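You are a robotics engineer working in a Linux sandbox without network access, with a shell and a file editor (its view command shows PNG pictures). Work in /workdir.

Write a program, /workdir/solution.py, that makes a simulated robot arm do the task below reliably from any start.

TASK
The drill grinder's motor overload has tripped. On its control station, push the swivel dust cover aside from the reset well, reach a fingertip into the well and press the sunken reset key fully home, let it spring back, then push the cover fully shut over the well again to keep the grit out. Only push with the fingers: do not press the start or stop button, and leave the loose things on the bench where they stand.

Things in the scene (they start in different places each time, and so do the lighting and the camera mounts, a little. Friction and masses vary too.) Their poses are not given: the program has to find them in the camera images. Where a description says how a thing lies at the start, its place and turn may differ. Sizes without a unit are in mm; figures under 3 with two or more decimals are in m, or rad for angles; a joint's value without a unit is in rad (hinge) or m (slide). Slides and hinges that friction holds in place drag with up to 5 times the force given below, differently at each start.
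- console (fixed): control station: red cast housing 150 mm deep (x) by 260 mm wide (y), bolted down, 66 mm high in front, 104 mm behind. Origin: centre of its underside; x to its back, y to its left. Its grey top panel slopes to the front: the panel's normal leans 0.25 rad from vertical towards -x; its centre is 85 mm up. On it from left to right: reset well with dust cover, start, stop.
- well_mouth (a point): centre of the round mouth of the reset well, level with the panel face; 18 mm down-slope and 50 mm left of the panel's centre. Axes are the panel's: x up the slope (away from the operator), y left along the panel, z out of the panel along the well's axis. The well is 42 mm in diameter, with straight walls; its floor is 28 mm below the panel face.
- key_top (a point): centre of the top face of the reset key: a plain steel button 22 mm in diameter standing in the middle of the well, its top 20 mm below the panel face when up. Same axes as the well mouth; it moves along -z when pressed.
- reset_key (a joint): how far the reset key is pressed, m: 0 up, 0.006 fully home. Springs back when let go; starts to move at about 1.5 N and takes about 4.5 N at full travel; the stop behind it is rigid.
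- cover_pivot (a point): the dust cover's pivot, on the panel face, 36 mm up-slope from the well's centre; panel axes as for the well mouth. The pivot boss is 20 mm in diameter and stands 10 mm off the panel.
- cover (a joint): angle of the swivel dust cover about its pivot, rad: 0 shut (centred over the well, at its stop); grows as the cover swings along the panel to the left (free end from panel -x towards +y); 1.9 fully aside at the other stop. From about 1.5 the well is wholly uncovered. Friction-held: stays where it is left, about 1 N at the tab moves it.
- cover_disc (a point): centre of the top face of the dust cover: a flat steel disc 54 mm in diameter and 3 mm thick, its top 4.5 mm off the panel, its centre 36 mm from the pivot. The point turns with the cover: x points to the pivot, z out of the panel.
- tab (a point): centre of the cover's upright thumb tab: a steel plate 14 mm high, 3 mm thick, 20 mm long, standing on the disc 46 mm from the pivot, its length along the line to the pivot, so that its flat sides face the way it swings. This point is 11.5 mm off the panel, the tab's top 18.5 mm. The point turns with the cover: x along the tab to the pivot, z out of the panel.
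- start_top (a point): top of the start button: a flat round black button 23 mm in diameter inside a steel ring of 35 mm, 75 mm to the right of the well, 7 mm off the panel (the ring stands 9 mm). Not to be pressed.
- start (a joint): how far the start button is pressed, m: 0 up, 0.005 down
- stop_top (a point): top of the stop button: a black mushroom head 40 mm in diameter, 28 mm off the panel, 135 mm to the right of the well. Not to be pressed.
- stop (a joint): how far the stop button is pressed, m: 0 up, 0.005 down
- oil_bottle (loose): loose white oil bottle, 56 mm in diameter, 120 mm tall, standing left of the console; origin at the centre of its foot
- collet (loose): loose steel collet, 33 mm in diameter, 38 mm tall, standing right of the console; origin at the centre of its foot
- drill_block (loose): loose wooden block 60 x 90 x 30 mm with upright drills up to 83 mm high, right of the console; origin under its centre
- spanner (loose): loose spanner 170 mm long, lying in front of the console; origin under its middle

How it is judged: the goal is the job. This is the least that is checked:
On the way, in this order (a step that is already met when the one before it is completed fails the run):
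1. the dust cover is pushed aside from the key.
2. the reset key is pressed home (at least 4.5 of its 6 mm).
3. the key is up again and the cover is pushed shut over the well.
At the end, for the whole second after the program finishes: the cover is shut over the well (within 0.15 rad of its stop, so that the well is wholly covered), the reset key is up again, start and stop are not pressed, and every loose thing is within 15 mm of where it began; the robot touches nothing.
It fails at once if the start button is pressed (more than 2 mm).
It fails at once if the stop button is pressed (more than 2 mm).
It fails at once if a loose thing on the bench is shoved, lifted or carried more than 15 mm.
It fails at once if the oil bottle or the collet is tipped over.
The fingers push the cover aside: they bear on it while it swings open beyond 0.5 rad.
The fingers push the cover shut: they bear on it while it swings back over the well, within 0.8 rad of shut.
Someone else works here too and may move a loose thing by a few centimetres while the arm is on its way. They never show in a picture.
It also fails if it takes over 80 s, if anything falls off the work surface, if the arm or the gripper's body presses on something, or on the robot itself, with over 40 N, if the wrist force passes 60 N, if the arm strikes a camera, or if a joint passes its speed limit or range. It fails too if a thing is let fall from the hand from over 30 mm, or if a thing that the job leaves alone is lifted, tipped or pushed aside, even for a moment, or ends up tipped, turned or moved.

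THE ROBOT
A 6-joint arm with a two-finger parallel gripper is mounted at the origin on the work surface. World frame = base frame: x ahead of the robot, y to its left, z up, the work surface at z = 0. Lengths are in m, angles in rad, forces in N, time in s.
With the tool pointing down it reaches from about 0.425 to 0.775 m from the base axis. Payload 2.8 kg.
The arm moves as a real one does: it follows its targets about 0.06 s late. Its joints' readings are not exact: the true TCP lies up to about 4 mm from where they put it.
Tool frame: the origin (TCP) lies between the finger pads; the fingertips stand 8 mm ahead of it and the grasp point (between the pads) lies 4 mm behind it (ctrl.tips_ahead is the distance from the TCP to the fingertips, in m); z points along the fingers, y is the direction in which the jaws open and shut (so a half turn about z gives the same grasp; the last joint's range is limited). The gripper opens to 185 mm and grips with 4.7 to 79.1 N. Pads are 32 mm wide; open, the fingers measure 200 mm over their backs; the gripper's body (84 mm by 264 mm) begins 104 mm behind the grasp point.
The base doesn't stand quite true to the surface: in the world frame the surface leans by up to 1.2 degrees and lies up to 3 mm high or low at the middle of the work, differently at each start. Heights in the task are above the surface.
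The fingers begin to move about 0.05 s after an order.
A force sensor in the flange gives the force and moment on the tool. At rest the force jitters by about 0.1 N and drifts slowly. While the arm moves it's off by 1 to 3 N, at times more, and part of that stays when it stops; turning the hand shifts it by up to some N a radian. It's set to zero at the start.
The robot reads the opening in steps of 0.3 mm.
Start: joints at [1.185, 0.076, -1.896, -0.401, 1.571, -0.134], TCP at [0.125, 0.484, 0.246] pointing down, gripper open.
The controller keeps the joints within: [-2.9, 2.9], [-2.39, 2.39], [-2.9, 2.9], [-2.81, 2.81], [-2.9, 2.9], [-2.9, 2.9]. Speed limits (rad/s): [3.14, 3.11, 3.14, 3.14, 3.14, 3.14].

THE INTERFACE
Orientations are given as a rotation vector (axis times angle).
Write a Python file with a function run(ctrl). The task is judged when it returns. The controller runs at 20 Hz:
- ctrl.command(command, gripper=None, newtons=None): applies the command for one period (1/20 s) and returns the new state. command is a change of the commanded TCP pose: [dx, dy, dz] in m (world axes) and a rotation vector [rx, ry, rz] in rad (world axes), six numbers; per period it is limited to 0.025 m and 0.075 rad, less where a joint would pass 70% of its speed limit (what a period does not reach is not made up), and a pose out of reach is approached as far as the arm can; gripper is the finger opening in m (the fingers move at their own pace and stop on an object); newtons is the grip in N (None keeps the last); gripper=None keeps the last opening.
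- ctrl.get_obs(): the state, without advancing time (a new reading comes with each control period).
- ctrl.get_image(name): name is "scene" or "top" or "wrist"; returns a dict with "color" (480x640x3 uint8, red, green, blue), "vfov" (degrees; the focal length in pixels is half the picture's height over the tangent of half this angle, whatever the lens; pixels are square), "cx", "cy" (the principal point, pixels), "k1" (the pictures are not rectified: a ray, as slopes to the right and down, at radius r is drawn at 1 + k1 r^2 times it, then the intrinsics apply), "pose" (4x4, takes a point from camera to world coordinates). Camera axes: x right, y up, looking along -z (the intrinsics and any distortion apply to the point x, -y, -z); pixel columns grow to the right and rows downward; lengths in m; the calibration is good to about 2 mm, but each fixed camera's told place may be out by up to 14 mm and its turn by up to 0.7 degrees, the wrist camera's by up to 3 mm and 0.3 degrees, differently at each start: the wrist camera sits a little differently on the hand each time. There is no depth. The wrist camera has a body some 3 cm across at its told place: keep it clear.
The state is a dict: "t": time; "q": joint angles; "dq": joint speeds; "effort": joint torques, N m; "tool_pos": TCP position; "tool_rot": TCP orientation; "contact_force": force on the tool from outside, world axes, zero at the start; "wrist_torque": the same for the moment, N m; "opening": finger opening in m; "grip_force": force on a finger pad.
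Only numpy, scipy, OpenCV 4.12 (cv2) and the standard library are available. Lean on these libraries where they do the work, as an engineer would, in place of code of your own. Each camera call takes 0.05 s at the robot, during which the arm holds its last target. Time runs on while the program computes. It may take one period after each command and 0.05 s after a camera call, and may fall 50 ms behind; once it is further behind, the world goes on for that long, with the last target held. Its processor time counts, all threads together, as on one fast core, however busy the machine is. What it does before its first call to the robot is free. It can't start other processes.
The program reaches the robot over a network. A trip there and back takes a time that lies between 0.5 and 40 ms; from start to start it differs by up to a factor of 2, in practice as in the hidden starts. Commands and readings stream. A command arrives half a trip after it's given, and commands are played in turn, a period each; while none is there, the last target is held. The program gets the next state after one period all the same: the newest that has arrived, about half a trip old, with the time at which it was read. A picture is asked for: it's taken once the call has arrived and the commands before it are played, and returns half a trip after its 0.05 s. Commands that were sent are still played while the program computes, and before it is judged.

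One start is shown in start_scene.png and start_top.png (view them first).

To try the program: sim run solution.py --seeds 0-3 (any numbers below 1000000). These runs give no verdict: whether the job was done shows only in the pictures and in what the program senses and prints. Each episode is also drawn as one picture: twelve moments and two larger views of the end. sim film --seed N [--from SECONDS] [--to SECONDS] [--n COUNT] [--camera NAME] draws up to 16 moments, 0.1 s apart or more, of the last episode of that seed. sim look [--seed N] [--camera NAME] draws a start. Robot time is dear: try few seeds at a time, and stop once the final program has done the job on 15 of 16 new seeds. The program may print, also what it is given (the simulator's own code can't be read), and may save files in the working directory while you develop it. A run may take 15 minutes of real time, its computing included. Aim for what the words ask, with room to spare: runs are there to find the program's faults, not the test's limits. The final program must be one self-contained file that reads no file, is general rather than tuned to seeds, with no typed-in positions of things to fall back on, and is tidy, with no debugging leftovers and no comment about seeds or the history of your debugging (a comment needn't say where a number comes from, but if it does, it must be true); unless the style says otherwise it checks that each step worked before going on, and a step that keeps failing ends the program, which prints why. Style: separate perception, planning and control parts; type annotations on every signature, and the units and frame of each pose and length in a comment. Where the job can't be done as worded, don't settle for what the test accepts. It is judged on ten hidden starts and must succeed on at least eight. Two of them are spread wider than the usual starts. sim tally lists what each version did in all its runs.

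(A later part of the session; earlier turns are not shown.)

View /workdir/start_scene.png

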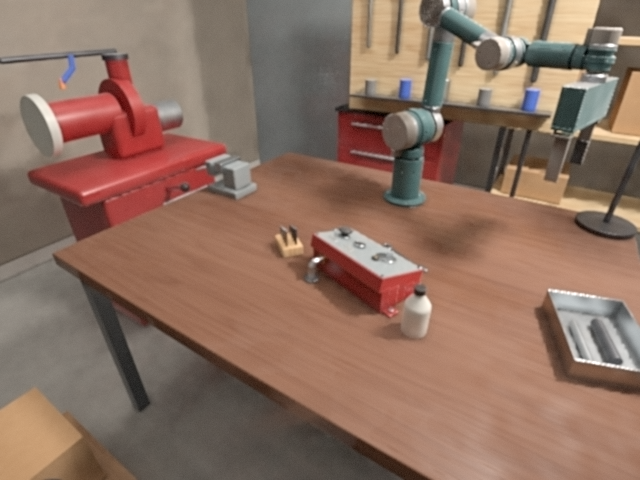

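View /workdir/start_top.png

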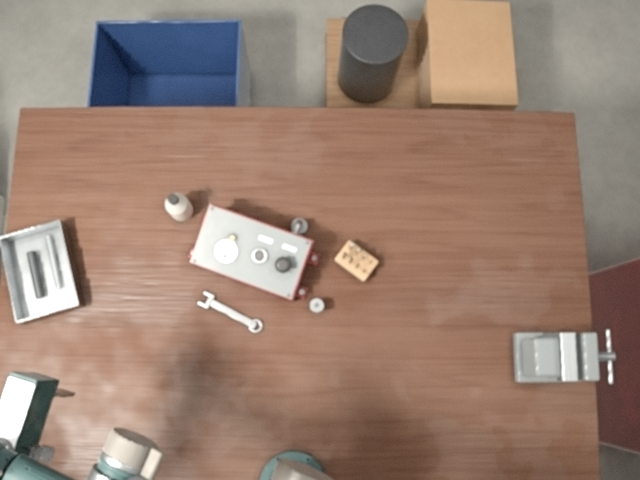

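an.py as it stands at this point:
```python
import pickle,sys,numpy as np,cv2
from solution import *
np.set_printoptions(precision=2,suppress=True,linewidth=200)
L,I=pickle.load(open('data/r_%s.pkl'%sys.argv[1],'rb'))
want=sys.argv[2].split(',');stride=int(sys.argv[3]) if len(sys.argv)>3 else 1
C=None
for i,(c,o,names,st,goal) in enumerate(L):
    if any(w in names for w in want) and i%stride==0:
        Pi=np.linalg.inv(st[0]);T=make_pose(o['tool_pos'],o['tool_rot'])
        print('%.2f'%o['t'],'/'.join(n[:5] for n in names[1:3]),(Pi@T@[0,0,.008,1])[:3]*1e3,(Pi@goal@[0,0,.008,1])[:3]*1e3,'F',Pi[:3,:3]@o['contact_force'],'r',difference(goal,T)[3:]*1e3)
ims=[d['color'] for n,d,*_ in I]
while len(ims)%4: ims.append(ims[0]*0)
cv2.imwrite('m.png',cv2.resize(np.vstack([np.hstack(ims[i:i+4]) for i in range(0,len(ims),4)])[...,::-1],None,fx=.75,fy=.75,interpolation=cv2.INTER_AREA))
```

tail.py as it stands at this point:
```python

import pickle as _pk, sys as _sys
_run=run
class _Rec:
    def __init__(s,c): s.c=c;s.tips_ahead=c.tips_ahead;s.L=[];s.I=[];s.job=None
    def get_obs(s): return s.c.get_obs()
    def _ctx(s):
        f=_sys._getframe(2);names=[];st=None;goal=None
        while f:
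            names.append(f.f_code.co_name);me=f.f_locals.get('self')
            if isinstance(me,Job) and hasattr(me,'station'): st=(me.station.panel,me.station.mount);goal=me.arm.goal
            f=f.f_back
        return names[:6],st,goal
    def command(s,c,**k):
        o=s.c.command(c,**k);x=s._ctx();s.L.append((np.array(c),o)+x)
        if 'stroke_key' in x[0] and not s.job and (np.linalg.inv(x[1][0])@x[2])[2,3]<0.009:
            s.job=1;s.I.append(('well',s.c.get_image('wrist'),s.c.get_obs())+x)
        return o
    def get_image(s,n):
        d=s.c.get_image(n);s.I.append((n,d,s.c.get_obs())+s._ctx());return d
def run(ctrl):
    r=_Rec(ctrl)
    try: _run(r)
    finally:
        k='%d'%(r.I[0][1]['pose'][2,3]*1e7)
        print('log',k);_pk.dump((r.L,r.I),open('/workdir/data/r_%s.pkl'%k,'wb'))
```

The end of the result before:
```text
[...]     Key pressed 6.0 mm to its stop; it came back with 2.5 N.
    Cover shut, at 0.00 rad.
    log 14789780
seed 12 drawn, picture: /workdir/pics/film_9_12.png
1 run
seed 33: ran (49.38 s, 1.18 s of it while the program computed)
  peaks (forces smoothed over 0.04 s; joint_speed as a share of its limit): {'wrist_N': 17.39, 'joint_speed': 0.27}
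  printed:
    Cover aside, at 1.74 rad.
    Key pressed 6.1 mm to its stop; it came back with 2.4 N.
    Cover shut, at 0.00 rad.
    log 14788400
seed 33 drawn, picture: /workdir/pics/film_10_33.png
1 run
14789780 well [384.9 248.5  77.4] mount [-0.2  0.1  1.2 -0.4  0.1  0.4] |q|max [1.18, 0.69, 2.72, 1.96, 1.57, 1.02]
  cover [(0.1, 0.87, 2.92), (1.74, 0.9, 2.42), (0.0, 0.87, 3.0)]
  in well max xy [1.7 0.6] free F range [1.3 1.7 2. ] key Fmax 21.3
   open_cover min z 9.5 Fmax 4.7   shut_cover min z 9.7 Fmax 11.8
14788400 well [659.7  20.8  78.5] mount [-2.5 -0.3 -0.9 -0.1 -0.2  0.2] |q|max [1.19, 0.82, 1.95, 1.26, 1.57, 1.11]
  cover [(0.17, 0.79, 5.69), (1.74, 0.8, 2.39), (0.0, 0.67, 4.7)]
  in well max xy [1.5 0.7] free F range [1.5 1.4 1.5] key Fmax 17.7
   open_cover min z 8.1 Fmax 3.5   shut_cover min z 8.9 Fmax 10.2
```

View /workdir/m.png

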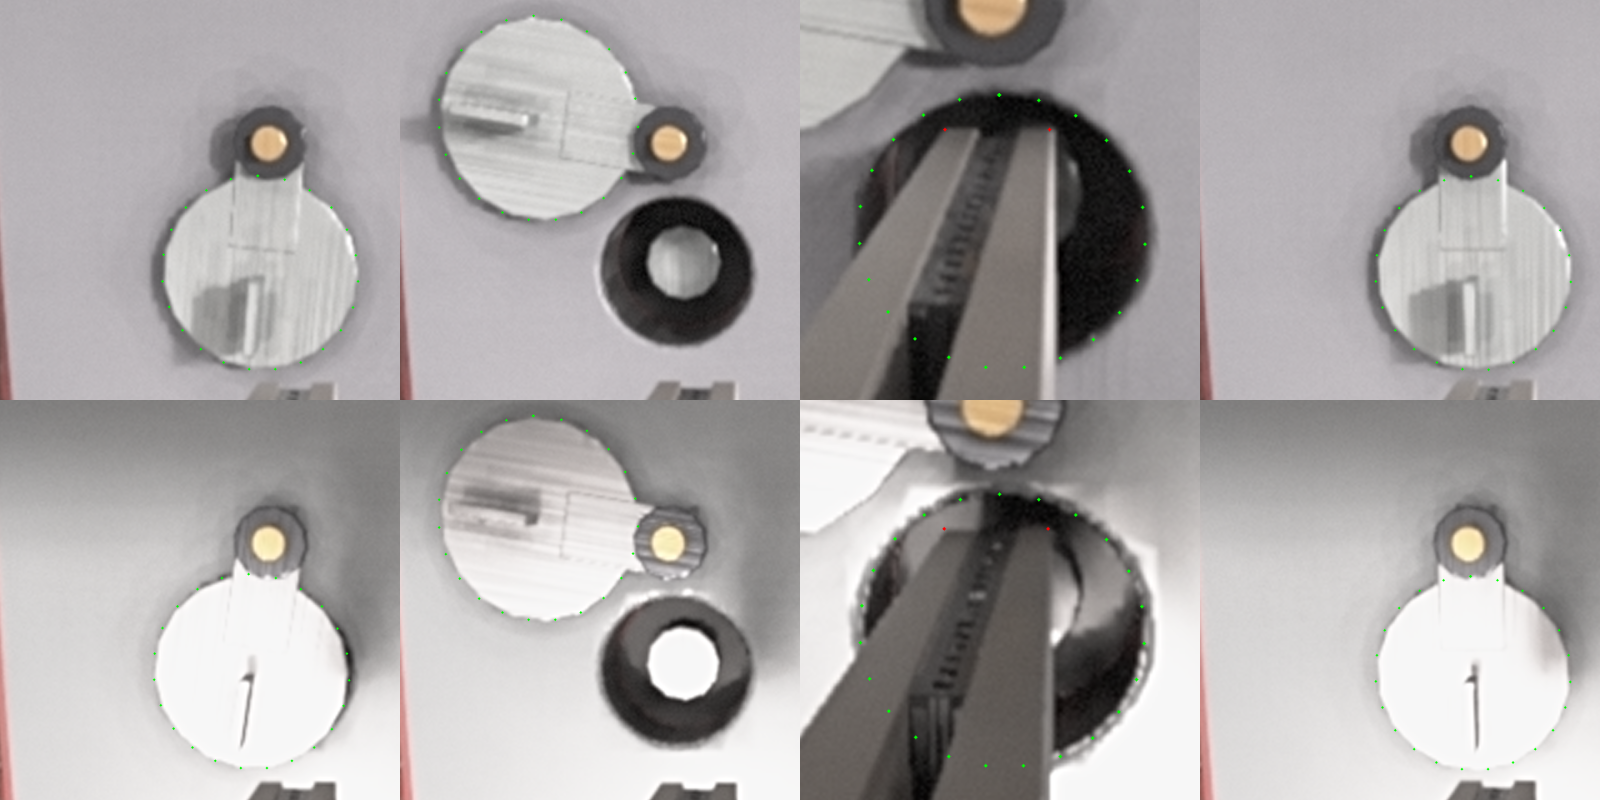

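```bash
cd /workdir; sed -n 1,215p solution.py; awk 'length>112' solution.py
```

```bash
cd /workdir; sim run solution.py --seeds 1000-1003
```

```text
"""Reset the drill grinder's overload: swing the dust cover aside, press the key, shut the cover.

All the work is done by pushing with the closed fingers, held square to the control panel.

Lengths are in m, angles in rad, forces in N and times in s. A pose is a 4x4 matrix. Frames:
  world   the robot's base, as the joint readings give it
  tool    origin at the TCP, z along the fingers, y the way the jaws open
  camera  x right, y up, looking along -z
  panel   origin at the centre of the well's mouth, x up the slope, y left, z out of the panel
"""
from __future__ import annotations

from collections.abc import Callable
from dataclasses import dataclass
from typing import Any, TypeVar

import cv2
import numpy as np
from numpy.typing import ArrayLike, NDArray
from scipy.ndimage import gaussian_filter1d
from scipy.optimize import least_squares
from scipy.spatial.transform import Rotation

Array = NDArray[np.floating]
Result = TypeVar("Result")

# The station; m, panel frame unless noted.
PANEL_SLOPE = 0.25                            # rad
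PANEL_HEIGHT = 0.085                          # of its centre above the bench
PANEL_CENTRE = np.array([0.018, -0.050, 0.0])
PANEL_HALF = np.array([0.072, 0.127, 0.0])    # the grey face within the red rim, measured in pictures
BUTTONS = np.array([[0.0, -0.075, 0.007], [0.0, -0.135, 0.028]])   # start, stop
SIDE_NORMALS = np.array([[1.0, 0, 0], [-1, 0, 0], [0, 1, 0], [0, -1, 0]])
PIVOT = np.array([0.036, 0.0, 0.0])
DISC_ARM, DISC_RADIUS, DISC_TOP = 0.036, 0.027, 0.0045
TAB_HALF_THICKNESS = 0.0015
KEY_TOP, KEY_TRAVEL = -0.020, 0.006

# The hand; m, tool frame.
TIP_HALF = np.array([0.016, 0.0075, 0.0])     # half size of the closed fingertips
FINGER_HULL = np.array([[x, s * y, z] for x in (-0.021, 0.021) for s in (-1, 1)
                        for y, z in ((0.012, 0.012), (0.018, -0.095))])
CARRIAGE_EDGE = np.array([0.019, 0.0, -0.100])   # hides all that lies below it in the wrist picture
MOUNT_PRIOR = np.array([0.15, 0.15, 3.0, 0.3, 0.3, 0.3])   # weights that hold the camera near its told pose


class StepFailed(Exception):
    """A step did not work; the message says why."""


# ---------------------------------------------------------------- geometry

def make_pose(position: ArrayLike = (0, 0, 0), rotvec: ArrayLike = (0, 0, 0)) -> Array:
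    """Pose from a position (m) and a rotation vector (rad), both in the parent frame."""
    pose = np.eye(4)
    pose[:3, :3] = Rotation.from_rotvec(rotvec).as_matrix()
    pose[:3, 3] = position
    return pose


def transform(pose: Array, points: Array) -> Array:
    """Points (..., 3; m) taken from the pose's own frame to its parent frame."""
    return points @ pose[:3, :3].T + pose[:3, 3]


def difference(goal: Array, start: Array) -> Array:
    """Shift (m) and turn (rad) from one world pose to another: six numbers, world axes."""
    turn = Rotation.from_matrix(goal[:3, :3] @ start[:3, :3].T).as_rotvec()
    return np.r_[goal[:3, 3] - start[:3, 3], turn]


def cover_axes(angle: float) -> tuple[Array, Array]:
    """Panel-frame unit vectors at a cover angle (rad): pivot to tab, and the way it opens."""
    return (np.array([-np.cos(angle), np.sin(angle), 0.0]),
            np.array([np.sin(angle), np.cos(angle), 0.0]))


# -------------------------------------------------------------- perception

@dataclass
class View:
    """A picture with its calibration."""
    color: Array        # rows x columns x RGB
    matrix: Array       # intrinsics, pixels
    distortion: Array   # OpenCV's coefficients
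    camera: Array       # told pose of the camera, world frame, m
    tool: Array         # pose of the tool when the picture was taken, world frame, m

    @staticmethod
    def from_image(image: dict[str, Any], tool: Array) -> View:
        """Wrap a picture from the robot; tool is the world pose (m) of the tool."""
        focal = image["color"].shape[0] / 2 / np.tan(np.radians(image["vfov"]) / 2)
        matrix = np.array([[focal, 0, image["cx"]], [0, focal, image["cy"]], [0, 0, 1]])
        return View(image["color"].astype(np.float32), matrix, np.array([image["k1"], 0, 0, 0]),
                    np.array(image["pose"]), tool)

    def project(self, camera: Array, points: Array) -> Array:
        """Pixels (..., 2) of points (..., 3; m) given in the same frame as the camera's pose."""
        local = transform(np.linalg.inv(camera), points) * [1, -1, -1]
        slopes = local[..., :2] / local[..., 2:]
        slopes *= 1 + self.distortion[0] * np.sum(slopes ** 2, axis=-1, keepdims=True)
        return slopes @ self.matrix[:2, :2] + self.matrix[:2, 2]

    def rays(self, pixels: Array) -> Array:
        """Camera-frame directions (n, 3) through pixels (n, 2)."""
        slopes = cv2.undistortPoints(pixels[:, None], self.matrix, self.distortion)[:, 0]
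        return np.c_[slopes, np.ones(len(slopes))] * [1, -1, -1]

    def sample(self, pixels: Array) -> Array:
        """Colours at a grid of pixels (n, m, 2)."""
        return cv2.remap(self.color, pixels.astype(np.float32), None, cv2.INTER_LINEAR,
                         borderMode=cv2.BORDER_REPLICATE)

    def unobstructed(self, pixels: Array) -> NDArray[np.bool_]:
        """Which pixels (n, 2) of a wrist picture are inside it and clear of the closed hand."""
        camera = np.linalg.inv(self.tool) @ self.camera   # tool frame, m
        free = np.zeros(self.color.shape[:2], np.uint8)
        free[3:int(self.project(camera, CARRIAGE_EDGE)[1]), 3:-3] = 1
        cv2.fillConvexPoly(free, cv2.convexHull(self.project(camera, FINGER_HULL).astype(np.int32)), 0)
        return cv2.remap(free, pixels[None].astype(np.float32), None, cv2.INTER_NEAREST)[0] > 0


@dataclass
class Station:
    """Where the panel is, and how the wrist camera really sits."""
    panel: Array   # pose of the panel, world frame, m
    mount: Array   # correction to the wrist camera's told pose, tool frame, m

    def camera(self, view: View) -> Array:
        """Pose of the wrist camera for a view; panel frame, m."""
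        return np.linalg.inv(self.panel) @ view.tool @ self.mount @ np.linalg.inv(view.tool) @ view.camera

    def adjusted(self, change: Array) -> Station:
        """Shift (m) and turn (rad) the panel by the first six numbers and the mount by the rest."""
        return Station(self.panel @ make_pose(change[0:3], change[3:6]),
                       make_pose(change[6:9], change[9:12]) @ self.mount)

    def raised(self, height: float) -> Station:
        """Lift the panel (m, along its normal) and the camera with it, so that the pictures still fit."""
        return Station(self.panel @ make_pose((0, 0, height)), make_pose((0, 0, -height)) @ self.mount)


def redness(color: Array) -> Array:
    """About 0 on the grey panel, 0.1 on the bench and more on the red housing, in any light."""
    return (color[..., 0] - color[..., 1]) / (color[..., 0] + color[..., 1] + 1)


def find_station(view: View) -> Station:
    """Find the panel to about 2 cm from above: grey, red on all four sides, two black buttons on it."""
    cell = 0.004
    xs, ys = np.arange(0.1, 1.0, cell), np.arange(-0.65, 0.65, cell)   # world, round the arm's reach
    grid = np.stack(np.meshgrid(xs, ys, [PANEL_HEIGHT], indexing="ij"), axis=-1)[:, :, 0]
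    plan = view.sample(view.project(view.camera, grid))
    red, light = np.clip(redness(plan), 0, 0.2), np.log(plan.mean(axis=-1) + 10)
    spots = cv2.morphologyEx(cv2.blur(light, (3, 3)), cv2.MORPH_BLACKHAT, np.ones((13, 13)))
    spots = np.clip(cv2.dilate(spots, np.ones((7, 7))), 0, 0.3)   # widened, as parallax shifts the buttons

    def mean_over(image: Array, mask: NDArray[np.bool_]) -> Array:
        return cv2.filter2D(image, -1, mask / mask.sum(), borderType=cv2.BORDER_CONSTANT)

    ticks = np.arange(-42, 43) * cell
    patch = np.stack(np.meshgrid(ticks, ticks, [0.0], indexing="ij"), axis=-1)[:, :, 0]
    candidates = []
    for yaw in np.radians(np.arange(-90, 91, 4)):   # any turn with its front towards the robot
        local = transform(make_pose(rotvec=(0, 0, -yaw)), patch)   # about the panel's centre
        outside = np.max(np.abs(local[..., :2]) - PANEL_HALF[:2], axis=-1)
        rims = [mean_over(red, (outside < 0.008) & (local @ normal > np.abs(normal) @ PANEL_HALF))
                for normal in SIDE_NORMALS]
        framed = (np.min(rims, axis=0) + np.mean(rims, axis=0)) / 2 - 2 * mean_over(red, outside < -0.003)
        buttons = [mean_over(spots, np.linalg.norm((local + PANEL_CENTRE - button)[..., :2], axis=-1) < cell)
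                   for button in BUTTONS]
        score = framed * np.min(buttons, axis=0)
        cell_index = np.unravel_index(score.argmax(), score.shape)
        candidates.append((score[cell_index], yaw, cell_index))
    best, yaw, cell_index = max(candidates)
    if best < 0.005:
        raise StepFailed("the control station is not to be seen from above")
    centre = make_pose(grid[cell_index], (0, 0, yaw)) @ make_pose(rotvec=(0, -PANEL_SLOPE, 0))
    return Station(centre @ make_pose(-PANEL_CENTRE), np.eye(4))


def find_outline(view: View, camera: Array, reach: float) -> tuple[Array, Array]:
    """Look for the grey-to-red edge within reach (m) of where a camera pose (panel frame) puts it.

    Returns a camera-frame ray for each point found and the panel-frame outward normal of its side.
    """
    points, normals = [], []
    for normal in SIDE_NORMALS:
        side = np.cross([0, 0, 1], normal)
        half = np.abs(side) @ PANEL_HALF - 0.015
        for along in np.arange(-half, half, 0.004):
            points.append(PANEL_CENTRE + normal * PANEL_HALF + side * along)
            normals.append(normal)
    points, normals = np.array(points), np.array(normals)
    offsets = np.arange(-reach, reach, 0.0002)
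    pixels = view.project(camera, points[:, None] + normals[:, None] * offsets[:, None])
    profiles = view.sample(pixels)
    reddening = gaussian_filter1d(redness(profiles), 3, axis=1, order=1)
    darkening = -gaussian_filter1d(profiles[..., 1], 2, axis=1, order=1)
    peak = reddening.max(axis=1)
    index = np.argmax(darkening * (reddening > 0.7 * peak[:, None]), axis=1)
    found = pixels[np.arange(len(pixels)), index]
    good = (peak > 0.005) & view.unobstructed(found)
    if good.sum() < 30:
        raise StepFailed("the panel's outline is not to be seen from the wrist")
    return view.rays(found[good]), normals[good]


def outline_errors(camera: Array, rays: Array, normals: Array) -> Array:
    """Distances (m) from the panel's sides to where rays from a camera (panel frame) meet its face."""
    directions = rays @ camera[:3, :3].T
    points = camera[:3, 3] - directions * camera[2, 3] / directions[:, 2:]
    return np.sum((points - PANEL_CENTRE) * normals, axis=1) - np.abs(normals) @ PANEL_HALF
```

```text
seed 1000: ran (48.58 s, 1.08 s of it while the program computed)
  peaks (forces smoothed over 0.04 s; joint_speed as a share of its limit): {'wrist_N': 19.16, 'joint_speed': 0.27}
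  printed:
    Cover aside, at 1.66 rad.
    Key pressed 5.7 mm to its stop; it came back with 2.8 N.
    Cover shut, at 0.00 rad.
seed 1001: ran (49.78 s, 1.19 s of it while the program computed)
  peaks (forces smoothed over 0.04 s; joint_speed as a share of its limit): {'wrist_N': 15.88, 'joint_speed': 0.27}
  printed:
    Cover aside, at 1.73 rad.
    Key pressed 6.0 mm to its stop; it came back with 2.7 N.
    Cover shut, at -0.01 rad.
seed 1002: ran (50.42 s, 1.13 s of it while the program computed)
  peaks (forces smoothed over 0.04 s; joint_speed as a share of its limit): {'wrist_N': 21.47, 'joint_speed': 0.27}
  printed:
    Cover aside, at 1.74 rad.
    Key pressed 6.2 mm to its stop; it came back with 3.3 N.
    Cover shut, at -0.01 rad.
seed 1003: ran (48.08 s, 1.09 s of it while the program computed)
  peaks (forces smoothed over 0.04 s; joint_speed as a share of its limit): {'wrist_N': 18.13, 'joint_speed': 0.27}
  printed:
    Cover aside, at 1.74 rad.
    Key pressed 6.0 mm to its stop; it came back with 2.3 N.
    Cover shut, at -0.01 rad.
seed 1000 drawn, picture: /workdir/pics/film_14_1000.png
seed 1001 drawn, picture: /workdir/pics/film_14_1001.png
seed 1002 drawn, picture: /workdir/pics/film_14_1002.png
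seed 1003 drawn, picture: /workdir/pics/film_14_1003.png
4 run
```

```bash
cd /workdir; sim run solution.py --seeds 1004-1009 | grep -v drawn
```

```text
seed 1004: ran (49.8 s, 1.12 s of it while the program computed)
  peaks (forces smoothed over 0.04 s; joint_speed as a share of its limit): {'wrist_N': 20.88, 'joint_speed': 0.28}
  printed:
    Cover aside, at 1.73 rad.
    Key pressed 6.0 mm to its stop; it came back with 2.5 N.
    Cover shut, at -0.01 rad.
seed 1005: ran (49.16 s, 1.2 s of it while the program computed)
  peaks (forces smoothed over 0.04 s; joint_speed as a share of its limit): {'wrist_N': 19.44, 'joint_speed': 0.27}
  printed:
    Cover aside, at 1.74 rad.
    Key pressed 6.7 mm to its stop; it came back with 2.4 N.
    Cover shut, at -0.02 rad.
seed 1006: ran (48.51 s, 1.07 s of it while the program computed)
  peaks (forces smoothed over 0.04 s; joint_speed as a share of its limit): {'wrist_N': 19.18, 'joint_speed': 0.27}
  printed:
    Cover aside, at 1.74 rad.
    Key pressed 5.9 mm to its stop; it came back with 2.1 N.
    Cover shut, at -0.01 rad.
seed 1007: ran (48.25 s, 1.08 s of it while the program computed)
  peaks (forces smoothed over 0.04 s; joint_speed as a share of its limit): {'wrist_N': 20.76, 'joint_speed': 0.27}
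  printed:
    Cover aside, at 1.73 rad.
    Key pressed 6.2 mm to its stop; it came back with 2.1 N.
    Cover shut, at 0.01 rad.
seed 1008: ran (49.1 s, 0.99 s of it while the program computed)
  peaks (forces smoothed over 0.04 s; joint_speed as a share of its limit): {'wrist_N': 19.11, 'joint_speed': 0.27}
  printed:
    Cover aside, at 1.73 rad.
    Key pressed 6.0 mm to its stop; it came back with 2.5 N.
    Cover shut, at 0.00 rad.
seed 1009: stopped at 80.00 s: out of time (80.0 s, 1.56 s of it while the program computed)
  peaks (forces smoothed over 0.04 s; joint_speed as a share of its limit): {'wrist_N': 20.54, 'joint_speed': 0.27}
  printed:
    Cover aside, at 1.71 rad.
    Trying to press the reset key: the fingers stopped after 4.6 mm of the key's travel.
    Trying to press the reset key: the fingers stopped after 4.7 mm of the key's travel.
6 run
```

```bash
cd /workdir; sed -i 's/        o=s.c.command(c,\*\*k);/        if s.L and s.L[-1][1]["t"]>38: raise SystemError("cut")\n        o=s.c.command(c,**k);/' tail.py; cat solution.py tail.py > dev.py; sim run dev.py --seeds 1009 | tee o.txt | head -20; K=$(awk '/log [0-9]/{print $2}' o.txt); python3 an.py $K survey 2 | grep -v 'rest/settl' | tail -42 | cut -c1-130;  python3 an.py $K stroke_key 2 | cut -c1-130
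```

View /workdir/m.png

```text
seed 1009: stopped at 38.03 s: the program stopped with an error, or used up its computing time (38.03 s, 1.13 s of it while the program computed)
  peaks (forces smoothed over 0.04 s; joint_speed as a share of its limit): {'wrist_N': 19.75, 'joint_speed': 0.27}
  printed:
    Traceback (most recent call last):
      File "/workdir/dev.py", line 576, in run
        try: _run(r)
             ~~~~^^^
      File "/workdir/dev.py", line 550, in run
        insist("push the cover shut", job.shut_cover)
        ~~~~~~^^^^^^^^^^^^^^^^^^^^^^^^^^^^^^^^^^^^^^^
      File "/workdir/dev.py", line 401, in insist
        return step()
      File "/workdir/dev.py", line 503, in shut_cover
        self.push_cover(NEARLY_SHUT, -1)
        ~~~~~~~~~~~~~~~^^^^^^^^^^^^^^^^^
      File "/workdir/dev.py", line 481, in push_cover
        self.go(above(arc[0], CLEAR_HEIGHT))
        ~~~~~~~^^^^^^^^^^^^^^^^^^^^^^^^^^^^^
      File "/workdir/dev.py", line 428, in go
        if not self.move([tip], 0.15, 20.0, turn):
12.38 follo/move [ 45.5  -34.5   32.15] [ 45. -35.  30.] F [-2.72 -0.96  0.84] r [0.47 1.48 0.09]
12.47 follo/move [ 45.82 -34.41  28.12] [ 45.   -35.    25.79] F [-2.72 -0.68  0.97] r [0.46 2.19 0.1 ]
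12.57 follo/move [ 45.88 -34.34  23.22] [ 45. -35.  21.] F [-3.08 -1.54  0.01] r [ 0.59  2.2  -0.39]
12.68 follo/move [ 45.76 -34.28  18.17] [ 45.   -35.    16.21] F [-2.59 -1.43  2.09] r [ 0.59  1.94 -0.39]
12.78 follo/move [ 45.54 -34.48  13.54] [ 45. -35.  12.] F [-2.88 -0.55  1.51] r [0.59 1.47 0.09]
12.88 follo/move [ 45.27 -34.5    9.91] [ 45.   -35.     8.88] F [-2.95 -0.98  0.47] r [0.17 0.97 0.25]
12.97 follo/move [ 45.08 -34.55   7.76] [ 45.   -35.     7.21] F [-3.25 -0.49  0.58] r [ 0.28  0.7  -0.03]
13.07 rest/surve [ 45.15 -34.54   7.32] [ 45. -35.   7.] F [-3.25 -0.53  0.86] r [ 0.29  1.07 -0.03]
13.18 rest/surve [ 45.2  -34.54   7.36] [ 45. -35.   7.] F [-3.29 -0.73  0.87] r [ 0.29  1.24 -0.03]
13.28 follo/move [ 45.2  -34.54   7.36] [ 45.   -35.     6.85] F [-3.45 -0.56  1.18] r [ 0.29  1.24 -0.02]
13.38 follo/move [ 45.58 -34.5    7.65] [ 45.   -35.     6.55] F [-3.22 -0.38  0.64] r [ 0.3   2.62 -0.03]
13.47 follo/move [ 45.74 -34.49   7.64] [ 45.   -35.     6.26] F [-3.61 -0.34  1.2 ] r [ 0.29  3.22 -0.03]
13.57 follo/move [ 45.56 -34.5    7.12] [ 45.   -35.     5.96] F [-3.31 -0.86  0.91] r [ 0.31  2.65 -0.03]
13.68 follo/move [ 45.4  -34.51   6.62] [ 45.   -35.     5.66] F [-3.04 -0.45  0.85] r [ 0.3   2.16 -0.02]
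13.78 follo/move [ 45.28 -34.52   6.21] [ 45.   -35.     5.37] F [-3.01 -0.8   0.89] r [ 0.3   1.85 -0.01]
13.88 follo/move [ 45.22 -34.52   5.85] [ 45.   -35.     5.07] F [-2.87 -0.28  0.91] r [ 0.29  1.68 -0.02]
13.97 follo/move [ 45.16 -34.52   5.52] [ 45.   -35.     4.77] F [-3.19 -0.72  0.58] r [ 0.29  1.56 -0.02]
14.07 follo/move [ 45.11 -34.52   5.2 ] [ 45.   -35.     4.48] F [-3.39 -0.85  0.53] r [ 0.28  1.46 -0.02]
14.18 follo/move [ 45.06 -34.52   4.88] [ 45.   -35.     4.18] F [-2.55 -0.39  0.9 ] r [ 0.29  1.36 -0.03]
14.28 follo/move [ 45.02 -34.52   4.57] [ 45.   -35.     3.88] F [-2.94 -0.83  0.59] r [ 0.29  1.3  -0.02]
14.38 follo/move [ 44.97 -34.52   4.25] [ 45.   -35.     3.58] F [-3.   -0.8   1.29] r [ 0.29  1.2  -0.03]
14.47 follo/move [ 44.92 -34.52   3.94] [ 45.   -35.     3.29] F [-2.78 -0.86  1.24] r [ 0.29  1.12 -0.02]
14.57 follo/move [ 44.88 -34.52   3.62] [ 45.   -35.     2.99] F [-2.7  -0.5   0.86] r [ 0.29  1.04 -0.02]
14.68 follo/move [ 44.82 -34.52   3.31] [ 45.   -35.     2.69] F [-2.25 -0.85  0.72] r [ 0.28  0.94 -0.02]
14.78 follo/move [ 44.78 -34.53   3.  ] [ 45.  -35.    2.4] F [-2.48 -1.    0.85] r [ 0.29  0.87 -0.02]
14.88 follo/move [ 44.73 -34.53   2.69] [ 45.  -35.    2.1] F [-2.56 -0.53  0.5 ] r [ 0.29  0.78 -0.02]
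14.97 follo/move [ 44.68 -34.53   2.37] [ 45.  -35.    1.8] F [-2.4  -0.76  0.77] r [ 0.28  0.7  -0.02]
15.07 follo/move [ 44.64 -34.53   2.06] [ 45.  -35.    1.5] F [-2.88 -0.72  1.04] r [ 0.29  0.62 -0.02]
15.18 follo/move [ 45.1  -34.47   1.93] [ 45.   -35.     1.21] F [-2.45 -0.31  0.8 ] r [ 0.29  1.46 -0.03]
15.28 follo/move [ 45.28 -34.46   1.7 ] [ 45.   -35.     0.91] F [-2.45 -0.44  0.57] r [ 0.29  1.79 -0.02]
15.38 follo/move [ 45.29 -34.45   1.4 ] [ 45.   -35.     0.61] F [-2.49 -0.58  0.75] r [ 0.29  1.79 -0.02]
15.47 follo/move [ 45.3  -34.45   1.1 ] [ 45.   -35.     0.32] F [-2.68 -1.12  0.74] r [ 0.29  1.82 -0.02]
15.57 follo/move [ 45.32 -34.44   0.81] [ 45.   -35.     0.02] F [-2.02 -0.89  1.18] r [ 0.29  1.85 -0.02]
15.68 follo/move [ 45.36 -34.44   0.62] [ 45.   -35.    -0.28] F [-7.68 -1.4  10.05] r [ 0.32  2.11 -0.03]
15.78 follo/move [ 45.38 -34.43   0.58] [ 45.   -35.    -0.12] F [-12.51  -1.73  16.12] r [ 0.34  2.29 -0.04]
15.88 follo/move [ 45.6  -34.42   1.08] [ 45.   -35.     2.23] F [-2.84 -1.33  1.43] r [ 0.31  2.82 -0.03]
15.97 follo/move [ 45.34 -34.49   3.95] [ 45.   -35.     6.61] F [-2.53 -1.11 -0.56] r [ 0.29  0.85 -0.03]
16.07 follo/move [ 46.33 -34.48  10.48] [ 45.   -35.    12.44] F [-2.34 -0.48 -0.34] r [ 0.31  2.97 -0.02]
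16.18 follo/move [ 47.34 -34.48  18.11] [ 45.   -35.    18.92] F [-2.4  -0.56  0.48] r [ 0.32  5.61 -0.03]
16.27 follo/move [ 47.75 -34.53  25.24] [ 45.   -35.    25.18] F [-2.38 -0.76 -0.52] r [ 0.33  6.87 -0.03]
16.38 follo/move [ 47.68 -34.62  31.07] [ 45.   -35.    30.38] F [-2.81 -1.1   0.11] r [ 0.33  6.97 -0.03]
16.48 follo/move [ 47.1  -34.72  34.93] [ 45.  -35.   33.8] F [-3.36 -0.23  0.47] r [ 0.33  5.97 -0.04]
26.84 follo/move [-0.95  0.06 34.46] [-0. -0. 35.] F [-3.44 -0.87  0.43] r [ 0.25 -2.09  0.18]
26.94 follo/move [-0.02  0.37 35.15] [-0.   -0.   34.12] F [-3.35 -1.11 -0.5 ] r [ 0.16  1.14 -0.1 ]
27.04 follo/move [ 1.46  0.69 35.04] [-0.   -0.   31.63] F [-3.47 -1.05  0.85] r [-0.19  6.29 -0.19]
27.14 follo/move [ 1.44  0.83 31.36] [-0.  -0.  27.9] F [-2.02 -0.21  1.13] r [-0.13  5.79 -0.18]
27.24 follo/move [ 0.99  0.95 26.27] [-0.  -0.  23.5] F [-3.05 -0.53  0.95] r [ 0.04  3.94 -0.17]
27.34 follo/move [ 0.53  1.06 21.17] [-0.  -0.  19.1] F [-2.38 -0.94  0.77] r [ 0.18  2.44 -0.18]
27.44 follo/move [ 0.1   1.16 16.81] [-0.   -0.   15.37] F [-2.06 -1.2   1.22] r [ 0.28  1.34 -0.18]
27.54 follo/move [-0.23  1.22 13.72] [-0.   -0.   12.88] F [-2.62 -0.54  0.39] r [ 0.35  0.66 -0.18]
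27.64 follo/move [-0.36  1.25 12.32] [-0. -0. 12.] F [-2.07 -0.57  0.37] r [ 0.47  0.46 -0.56]
27.74 follo/move [ 0.14  1.35 12.13] [-0.   -0.   10.81] F [-2.15 -0.42  0.72] r [ 0.46  2.38 -1.14]
27.84 follo/move [ 0.07  1.33 11.01] [-0.   -0.    9.62] F [-2.97 -0.39  0.86] r [ 0.57  2.34 -1.41]
27.94 follo/move [-0.11  0.96  9.58] [-0.   -0.    8.43] F [-2.37 -0.44  1.08] r [ 0.72  1.62 -0.89]
28.04 follo/move [-0.21  0.62  8.22] [-0.   -0.    7.23] F [-3.03 -0.62  0.58] r [ 0.81  1.12 -0.36]
28.14 follo/move [0.22 0.49 7.1 ] [-0.   -0.    6.04] F [-2.52 -0.6   0.63] r [0.81 1.77 0.  ]
28.24 follo/move [0.35 0.4  5.92] [-0.   -0.    4.85] F [-3.19 -0.32  0.99] r [0.84 1.94 0.17]
28.34 follo/move [0.36 0.34 4.71] [-0.   -0.    3.66] F [-2.46  0.03  0.9 ] r [0.89 1.91 0.26]
28.44 follo/move [0.37 0.32 3.52] [-0.   -0.    2.47] F [-3.07 -0.47  0.38] r [0.91 1.91 0.28]
28.54 follo/move [0.37 0.3  2.32] [-0.   -0.    1.28] F [-3.37 -0.49  0.92] r [0.95 1.91 0.28]
28.72 follo/move [0.13 0.25 0.43] [-0.   -0.    0.09] F [-3.17 -1.04  0.12] r [1.07 1.05 0.3 ]
28.82 follo/move [0.43 0.31 0.16] [-0.   -0.   -1.11] F [-3.69 -1.    1.18] r [0.97 2.35 0.24]
28.92 follo/move [ 0.45  0.31 -1.11] [-0.  -0.  -2.3] F [-3.62 -1.06  0.31] r [1.01 2.22 0.24]
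29.02 follo/move [ 0.45  0.3  -2.43] [-0.   -0.   -3.49] F [-2.97 -1.15  1.09] r [1.06 2.05 0.27]
29.12 follo/move [ 0.39  0.28 -3.66] [-0.   -0.   -4.68] F [-2.77 -1.14  0.68] r [1.11 1.91 0.27]
29.22 follo/move [ 0.39  0.27 -4.85] [-0.   -0.   -5.87] F [-2.5  -0.64  0.56] r [1.13 1.91 0.28]
29.32 follo/move [ 0.4   0.26 -6.02] [-0.   -0.   -7.06] F [-2.4  -0.71  0.8 ] r [1.16 1.95 0.29]
29.42 follo/move [ 0.36  0.41 -7.21] [-0.   -0.   -8.26] F [-2.42 -1.37  1.1 ] r [0.65 1.9  0.13]
29.52 follo/move [ 0.36  0.43 -8.4 ] [-0.   -0.   -9.45] F [-3.38 -0.49  0.97] r [0.59 1.9  0.12]
29.62 follo/move [ 0.36  0.44 -9.59] [ -0.    -0.   -10.64] F [-3.07 -1.11  0.54] r [0.54 1.9  0.1 ]
29.72 follo/move [  0.36   0.45 -10.78] [ -0.    -0.   -11.83] F [-2.34 -0.83  0.4 ] r [0.51 1.9  0.11]
29.82 follo/move [  0.35   0.46 -11.97] [ -0.    -0.   -13.02] F [-2.52 -0.44  0.71] r [0.49 1.89 0.09]
29.92 follo/move [  0.35   0.46 -13.17] [ -0.    -0.   -14.21] F [-2.35 -0.55  0.27] r [0.47 1.88 0.09]
30.02 follo/move [  0.35   0.46 -14.36] [ -0.   -0.  -15.4] F [-2.43 -0.46  0.4 ] r [0.47 1.88 0.08]
30.12 rest/strok [  0.19   0.43 -15.5 ] [ -0.  -0. -16.] F [-2.26 -0.23  0.06] r [0.51 1.32 0.1 ]
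30.22 rest/strok [  0.14   0.42 -15.63] [ -0.  -0. -16.] F [-2.41 -0.57  0.57] r [0.52 1.17 0.12]
30.32 follo/move [  0.15   0.42 -15.62] [ -0.    -0.   -16.15] F [-2.31 -0.57  0.3 ] r [0.53 1.19 0.12]
30.42 follo/move [  0.5    0.48 -15.39] [ -0.    -0.   -16.45] F [-2.31 -0.73  0.74] r [0.4  2.47 0.11]
30.52 follo/move [  0.35   0.47 -15.75] [ -0.    -0.   -16.74] F [-2.55 -0.38  0.37] r [0.44 2.14 0.11]
30.62 follo/move [  0.3    0.47 -16.16] [ -0.    -0.   -17.04] F [-2.85 -0.18  0.75] r [0.45 1.91 0.12]
30.72 follo/move [  0.52   0.52 -16.45] [ -0.    -0.   -17.34] F [-2.65 -0.1   0.31] r [0.42 2.29 0.12]
30.82 follo/move [  0.45   0.53 -16.79] [ -0.    -0.   -17.64] F [-2.85 -0.59  0.28] r [0.43 2.12 0.11]
30.92 follo/move [  0.38   0.52 -17.11] [ -0.    -0.   -17.94] F [-3.09 -0.48  0.96] r [ 0.5   1.98 -0.08]
31.02 follo/move [  0.36   0.53 -17.42] [ -0.    -0.   -18.23] F [-2.94 -0.22  0.64] r [ 0.57  1.94 -0.3 ]
31.12 follo/move [  0.34   0.54 -17.72] [ -0.    -0.   -18.53] F [-2.9  -0.27  0.8 ] r [ 0.57  1.91 -0.3 ]
31.22 follo/move [  0.33   0.55 -18.02] [ -0.    -0.   -18.83] F [-3.   -0.54  0.83] r [ 0.57  1.9  -0.31]
31.32 follo/move [  0.37   0.38 -18.33] [ -0.    -0.   -19.13] F [-3.16 -0.62  0.74] r [0.57 1.88 0.08]
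31.42 follo/move [  0.4    0.31 -18.64] [ -0.    -0.   -19.43] F [-3.39 -0.26  0.52] r [0.57 1.9  0.26]
31.52 follo/move [  0.39   0.32 -18.93] [ -0.    -0.   -19.72] F [-2.67 -0.45  0.6 ] r [0.58 1.88 0.26]
31.62 follo/move [  0.4    0.33 -19.21] [ -0.    -0.   -20.02] F [-3.71 -0.77  2.32] r [0.58 1.98 0.25]
31.72 follo/move [  0.4    0.34 -19.47] [ -0.    -0.   -20.32] F [-3.23 -0.98  1.96] r [0.58 2.03 0.26]
31.82 follo/move [  0.4    0.34 -19.77] [ -0.    -0.   -20.62] F [-3.78 -0.85  2.53] r [0.6  2.01 0.27]
31.92 follo/move [  0.39   0.34 -20.08] [ -0.    -0.   -20.91] F [-3.61 -1.31  2.14] r [0.63 1.98 0.28]
32.02 follo/move [  0.38   0.35 -20.39] [ -0.    -0.   -21.21] F [-3.48 -1.68  2.82] r [0.64 1.97 0.28]
32.12 follo/move [  0.38   0.35 -20.69] [ -0.    -0.   -21.51] F [-3.26 -1.51  3.1 ] r [0.66 1.97 0.28]
32.22 follo/move [  0.38   0.36 -20.99] [ -0.    -0.   -21.81] F [-3.39 -2.4   3.07] r [0.68 1.96 0.3 ]
32.32 follo/move [  0.38   0.36 -21.29] [ -0.    -0.   -22.11] F [-3.26 -2.26  3.06] r [0.69 1.96 0.31]
32.42 follo/move [  0.38   0.37 -21.58] [ -0.   -0.  -22.4] F [-3.62 -2.57  3.13] r [0.7  1.97 0.32]
32.52 follo/move [  0.37   0.37 -21.89] [ -0.   -0.  -22.7] F [-3.1  -2.29  3.32] r [0.73 1.96 0.33]
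32.62 follo/move [  0.37   0.38 -22.18] [ -0.  -0. -23.] F [-3.05 -2.83  3.28] r [0.74 1.96 0.33]
32.72 follo/move [  0.37   0.38 -22.48] [ -0.   -0.  -23.3] F [-2.86 -2.74  3.37] r [0.76 1.97 0.35]
32.82 follo/move [  0.37   0.38 -22.78] [ -0.   -0.  -23.6] F [-3.48 -2.94  3.66] r [0.79 1.97 0.35]
32.92 follo/move [  0.36   0.39 -23.07] [ -0.    -0.   -23.89] F [-3.57 -3.39  4.24] r [ 0.9   1.95 -0.08]
33.02 follo/move [  0.36   0.38 -23.38] [ -0.    -0.   -24.19] F [-3.54 -3.53  3.91] r [ 0.87  1.94 -0.01]
33.12 follo/move [  0.36   0.38 -23.69] [ -0.    -0.   -24.49] F [-3.52 -2.95  4.17] r [0.44 1.86 0.15]
33.22 follo/move [  0.35   0.37 -23.99] [ -0.    -0.   -24.79] F [-3.56 -3.21  4.62] r [0.42 1.85 0.18]
33.32 follo/move [  0.35   0.38 -24.28] [ -0.    -0.   -25.09] F [-3.31 -3.61  4.64] r [0.44 1.86 0.18]
33.42 follo/move [  0.35   0.38 -24.59] [ -0.    -0.   -25.38] F [-3.86 -4.34  4.94] r [0.46 1.86 0.19]
33.52 follo/move [  0.34   0.39 -24.88] [ -0.    -0.   -25.68] F [-4.03 -4.18  5.14] r [0.47 1.85 0.21]
33.62 follo/move [  0.34   0.39 -25.18] [ -0.    -0.   -25.98] F [-3.62 -4.15  5.45] r [0.49 1.86 0.2 ]
33.72 follo/move [  0.38   0.39 -25.33] [ -0.    -0.   -26.28] F [-8.13 -5.72 12.4 ] r [0.51 2.21 0.23]
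33.82 rest/strok [  0.4    0.4  -25.43] [ -0.    -0.   -26.43] F [-10.57  -6.69  17.66] r [0.51 2.48 0.22]
33.92 rest/strok [  0.41   0.4  -25.42] [ -0.    -0.   -26.43] F [-11.3   -6.69  17.42] r [0.52 2.51 0.22]
34.02 follo/move [  0.41   0.39 -25.43] [ -0.    -0.   -26.04] F [-11.12  -6.57  17.49] r [0.52 2.5  0.23]
34.12 follo/move [  0.41   0.4  -25.42] [ -0.    -0.   -25.28] F [-11.37  -6.72  17.46] r [0.51 2.5  0.23]
34.22 follo/move [  0.55   0.48 -25.11] [ -0.    -0.   -24.52] F [-5.98 -3.02  5.3 ] r [0.29 2.71 0.16]
34.32 follo/move [  0.73   0.61 -24.47] [ -0.    -0.   -23.76] F [-6.52 -2.87  4.6 ] r [-0.11  2.91  0.04]
34.42 rest/norma [  0.94   0.72 -23.7 ] [ -0.  -0. -23.] F [-6.89 -2.23  3.07] r [-0.46  3.07 -0.06]
34.52 rest/norma [  1.21   0.77 -22.95] [ -0.  -0. -23.] F [-6.95 -1.26  3.4 ] r [-0.58  3.5  -0.09]
34.62 rest/norma [  1.34   0.79 -22.6 ] [ -0.  -0. -23.] F [-6.35 -1.24  3.09] r [-0.61  3.7  -0.1 ]
34.72 rest/norma [  1.46   0.8  -22.34] [ -0.  -0. -23.] F [-6.57 -1.48  2.63] r [-0.64  3.96 -0.09]
34.82 follo/move [  1.54   0.81 -22.16] [ -0.  -0. -23.] F [-6.53 -1.08  2.87] r [-0.65  4.13 -0.1 ]
34.92 follo/move [  1.53   0.79 -21.69] [ -0.    -0.   -22.22] F [-5.33 -0.78  2.23] r [-0.65  3.93 -0.11]
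35.02 follo/move [  1.52   0.77 -20.62] [ -0.    -0.   -21.44] F [-3.57  0.75  2.09] r [-0.73  4.3  -0.13]
35.12 follo/move [  1.48   0.73 -19.71] [ -0.    -0.   -20.67] F [-2.16  1.38  1.35] r [-0.76  4.39 -0.14]
35.22 follo/move [  1.2    0.61 -19.07] [ -0.    -0.   -19.89] F [-2.81 -0.36 -0.57] r [-0.58  3.64 -0.08]
35.32 follo/move [  0.45   0.46 -18.68] [ -0.    -0.   -19.11] F [-2.65 -0.64 -0.4 ] r [-0.42  1.77 -0.09]
35.42 follo/move [  0.36   0.41 -17.94] [ -0.    -0.   -18.33] F [-2.69 -0.44 -0.03] r [-0.4   1.6  -0.08]
35.52 follo/move [  0.4    0.39 -17.13] [ -0.    -0.   -17.56] F [-2.55 -0.34 -0.21] r [-0.41  1.71 -0.09]
35.62 follo/move [  0.42   0.35 -16.33] [ -0.    -0.   -16.78] F [-2.39 -0.12 -0.61] r [-0.41  1.74 -0.08]
35.72 rest/norma [  0.46   0.14 -15.55] [ -0.  -0. -16.] F [-2.69 -0.81 -0.42] r [0.23 1.81 0.1 ]
35.82 rest/norma [  0.64   0.11 -15.08] [ -0.  -0. -16.] F [-2.76 -0.69  0.04] r [0.35 2.41 0.14]
35.92 rest/norma [  0.62   0.07 -15.1 ] [ -0.  -0. -16.] F [-2.83 -0.63 -0.19] r [0.31 2.32 0.69]
36.02 rest/norma [  0.62   0.05 -15.1 ] [ -0.  -0. -16.] F [-2.58 -0.77 -0.4 ] r [0.37 2.33 0.72]
```

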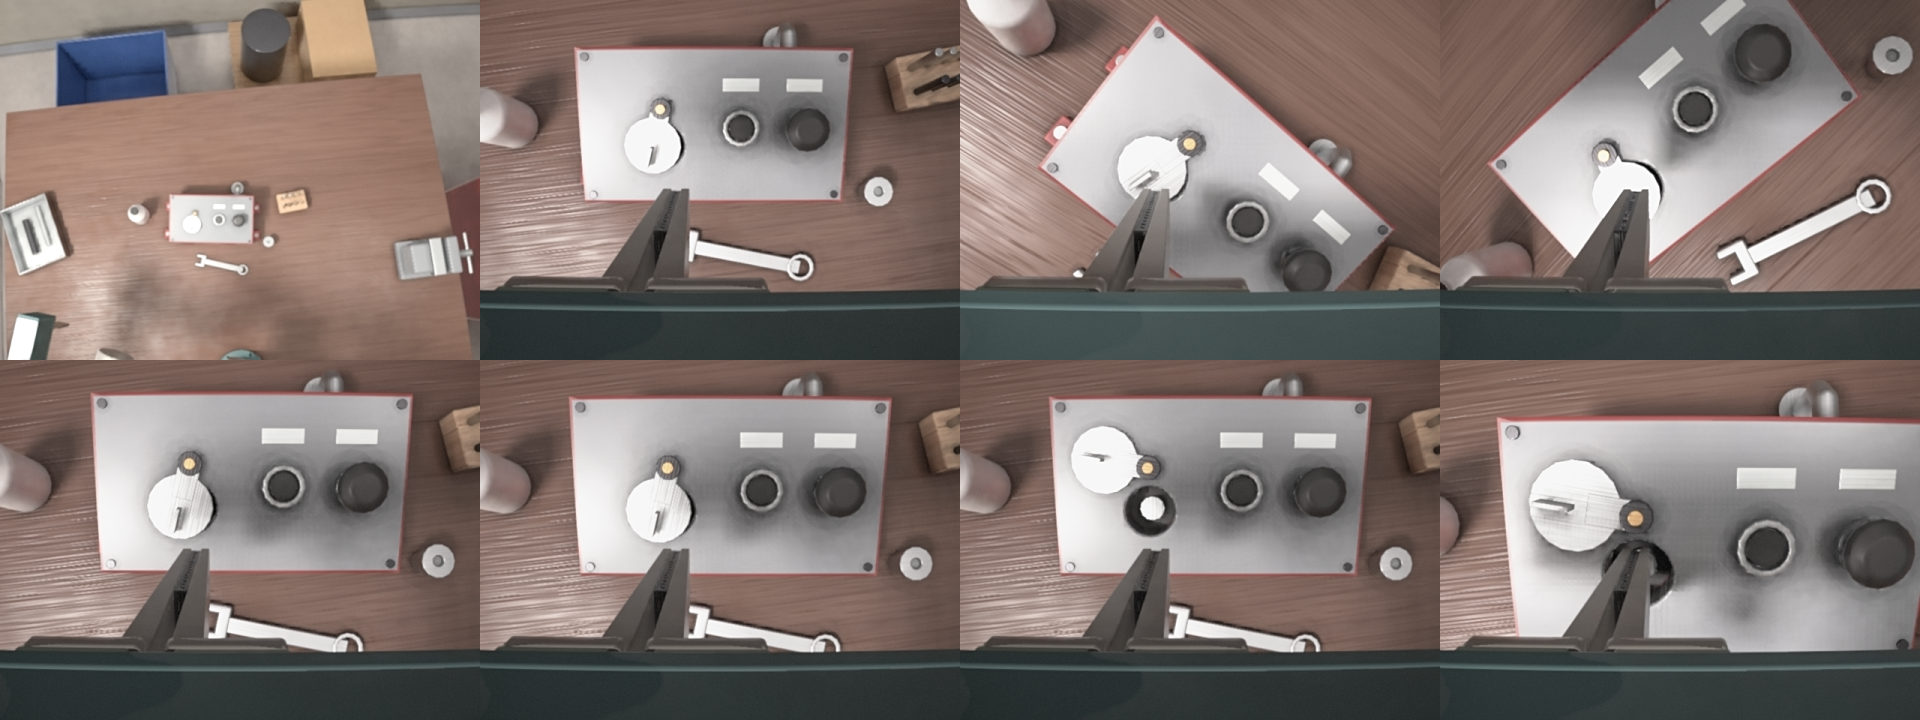

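```bash
cd /workdir; ls data; cat > t8.py <<'E'
import pickle,sys,glob,numpy as np,cv2
from solution import *
np.set_printoptions(precision=2,suppress=True,linewidth=200)
for f in sorted(glob.glob('data/r_*')):
    L,I=pickle.load(open(f,'rb'));st=Station(*L[-1][3]);print(f,'slope',np.degrees(Rotation.from_matrix(st.panel[:3,:3]).as_euler('ZYX'))+[0,14.32,0],difference(st.mount,np.eye(4))*1e3)
    for n,d,o,names,s_,g in I[1:]:
        v=View.from_image(d,make_pose(o['tool_pos'],o['tool_rot']));C=st.camera(v)
        rays,N=find_outline(v,C,.002);e=outline_errors(C,rays,N)*1e3
        s2=fit_station([v],st,(.002,.002));D=np.linalg.inv(st.panel)@s2.panel
        print('  ',names[1][:6],' '.join('%2d:%5.2f/%.2f'%(len(x),np.median(x) if len(x) else 0,x.std() if len(x) else 0) for x in [e[N@k>.5] for k in SIDE_NORMALS]),difference(D,np.eye(4))*1e3)
E
python3 t8.py
```

```text
e0.pkl
e1_4926.pkl
e1_6655.pkl
r_14788400.pkl
r_14789780.pkl
r_14856219.pkl
r_3110211.pkl
data/r_14788400.pkl slope [-25.63   0.78  -0.69] [-2.46 -0.26 -0.85 -0.1  -0.24  0.17]
   approa 56: 0.20/0.21 42: 0.10/0.25 29:-0.00/0.12 29:-0.20/0.13 [ 2.67 -0.05 -0.8  -3.55  3.43  0.46]
   survey 56:-0.00/0.09 13:-0.00/0.14 29:-0.00/0.06  7: 1.00/0.28 [ 2.    1.42 -0.46 -7.01 -3.34 -0.67]
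   survey 43:-0.00/0.11 45:-0.00/0.15 16:-0.00/0.09 19:-0.00/0.09 [ 1.75 -1.8  -0.81  0.4   1.99  0.23]
   survey 56: 0.20/0.18 40:-0.00/0.13 29:-0.00/0.10 29:-0.00/0.11 [ 2.51 -0.24 -0.79  0.39  0.34  0.29]
   inspec 56: 0.20/0.13 41: 0.00/0.14 29:-0.00/0.10 29:-0.00/0.12 [ 2.55 -0.18 -0.77 -1.11  2.11  0.26]
   inspec 56: 0.10/0.13 41:-0.00/0.20 29:-0.00/0.07 29:-0.00/0.15 [ 2.48 -0.32 -0.63  1.94 -0.56  0.45]
   follow 55:-0.20/0.51  0: 0.00/0.00 29:-0.20/0.13  3:-0.40/0.19 [ 2.27 -0.51 -0.98  3.49 -2.59  0.4 ]
   inspec 56:-0.00/0.10 41: 0.20/0.16 29:-0.00/0.10 29:-0.00/0.12 [ 2.48 -0.26 -0.77  0.86 -0.54  0.19]
data/r_14789780.pkl slope [ 8.7  -0.6  -0.73] [-0.24  0.12  1.18 -0.43  0.06  0.39]
   approa 56: 0.20/0.10 38:-0.20/0.09 29:-0.00/0.10 29:-0.20/0.17 [0.46 0.24 1.07 0.81 2.49 0.35]
   survey 56:-0.00/0.08 13:-0.00/0.00 29:-0.00/0.00  6: 1.10/0.10 [ 0.01  0.29  1.58 -7.26 -4.02  0.14]
   survey 43:-0.00/0.08 45:-0.00/0.08 17:-0.00/0.06 19:-0.00/0.09 [ 0.3  -0.08  1.28  0.84 -0.19  0.02]
   survey 56:-0.00/0.06 40:-0.00/0.00 29:-0.00/0.06 29:-0.00/0.10 [ 0.19  0.21  1.11  0.39 -0.98  0.4 ]
   inspec 56:-0.00/0.10 40:-0.00/0.10 29:-0.00/0.09 29:-0.00/0.09 [ 0.28  0.07  1.44  3.22  1.33 -0.21]
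   inspec 56:-0.00/0.05 40:-0.00/0.05 29:-0.00/0.07 29:-0.00/0.10 [ 0.23  0.19  1.18  0.99 -0.1   0.14]
   follow 55:-0.00/0.10  0: 0.00/0.00 28:-0.00/0.00  1: 0.20/0.00 [ 0.27  0.17  1.2  -1.01  0.88  0.8 ]
   inspec 56:-0.00/0.00 40:-0.00/0.10 29:-0.00/0.08 29:-0.00/0.11 [ 0.2   0.24  1.19 -0.17  0.77  0.28]
data/r_14856219.pkl slope [-6.08 -1.13  0.75] [ 3.04  1.02 -0.62 -0.01  0.24 -0.14]
   approa 56:-0.00/0.10 40: 0.10/0.13 14: 1.10/0.16 29:-0.00/0.28 [-2.9   0.72 -1.11 -3.1  20.35 -0.69]
   survey 56:-0.00/0.00 12:-0.00/0.06 15:-0.20/0.14  6:-0.00/0.25 [-2.86 -1.16 -0.78 -5.19 12.21 -0.72]
   survey 43:-0.00/0.04 44:-0.00/0.04 17: 0.40/0.24 19: 0.80/0.14 [ -1.99   2.08  -0.57   0.44 -17.65   0.11]
   survey 56:-0.00/0.08 40:-0.00/0.07 15: 1.20/0.97 29: 0.20/0.27 [-2.76  0.63 -0.94 -0.83 16.89 -0.72]
   inspec 56:-0.00/0.07 39:-0.00/0.12 14: 1.20/0.77 29: 0.20/0.27 [-2.77  0.77 -1.05 -2.64 17.77 -0.83]
   inspec 56:-0.00/0.06 39: 0.00/0.13 15: 1.20/0.71 29: 0.20/0.25 [-2.77  0.84 -1.04 -3.35 17.73 -0.85]
   follow 55: 0.60/0.06  0: 0.00/0.00 18: 1.00/0.43  2: 1.00/0.00 [-2.41  1.86  1.05 -1.96 17.37 -0.71]
data/r_3110211.pkl slope [38.01  0.26  0.34] [ 2.44 -0.71 -2.85 -0.87  0.52  0.91]
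   approa 56:-0.00/0.11 41: 0.20/0.13 27:-0.00/0.55 29:-0.00/0.13 [-2.64 -0.67 -2.49  3.15  4.77  1.45]
   survey 56:-0.00/0.08 12:-0.00/0.09 21:-0.00/0.10  6: 0.40/0.07 [-1.53 -2.25 -2.83  0.94 -4.46  1.38]
   survey 43:-0.00/0.08 44:-0.00/0.04 17:-0.00/0.41 19: 0.20/0.09 [-2.38  0.96 -2.84  0.99 -4.8   0.5 ]
   survey 56:-0.00/0.07 40:-0.00/0.09 28:-0.00/0.41 29:-0.20/0.12 [-2.54 -0.58 -2.78  2.85  0.34  0.85]
   inspec 56:-0.00/0.03 40:-0.00/0.08 28:-0.00/0.44 29:-0.20/0.13 [-2.53 -0.56 -2.92  1.74 -0.4   0.73]
   inspec 56:-0.00/0.00 39:-0.00/0.07 28:-0.00/0.45 29:-0.20/0.15 [-2.54 -0.6  -2.87  2.27 -0.68  0.82]
   follow 55: 0.20/0.05  0: 0.00/0.00 28:-0.00/0.42  5:-0.20/0.08 [-2.25 -0.79 -2.92  2.17 -1.97  1.21]
   inspec 56:-0.00/0.07 39:-0.00/0.06 28:-0.00/0.46 29:-0.20/0.14 [-2.51 -0.54 -2.89  1.43  0.66  1.12]
```

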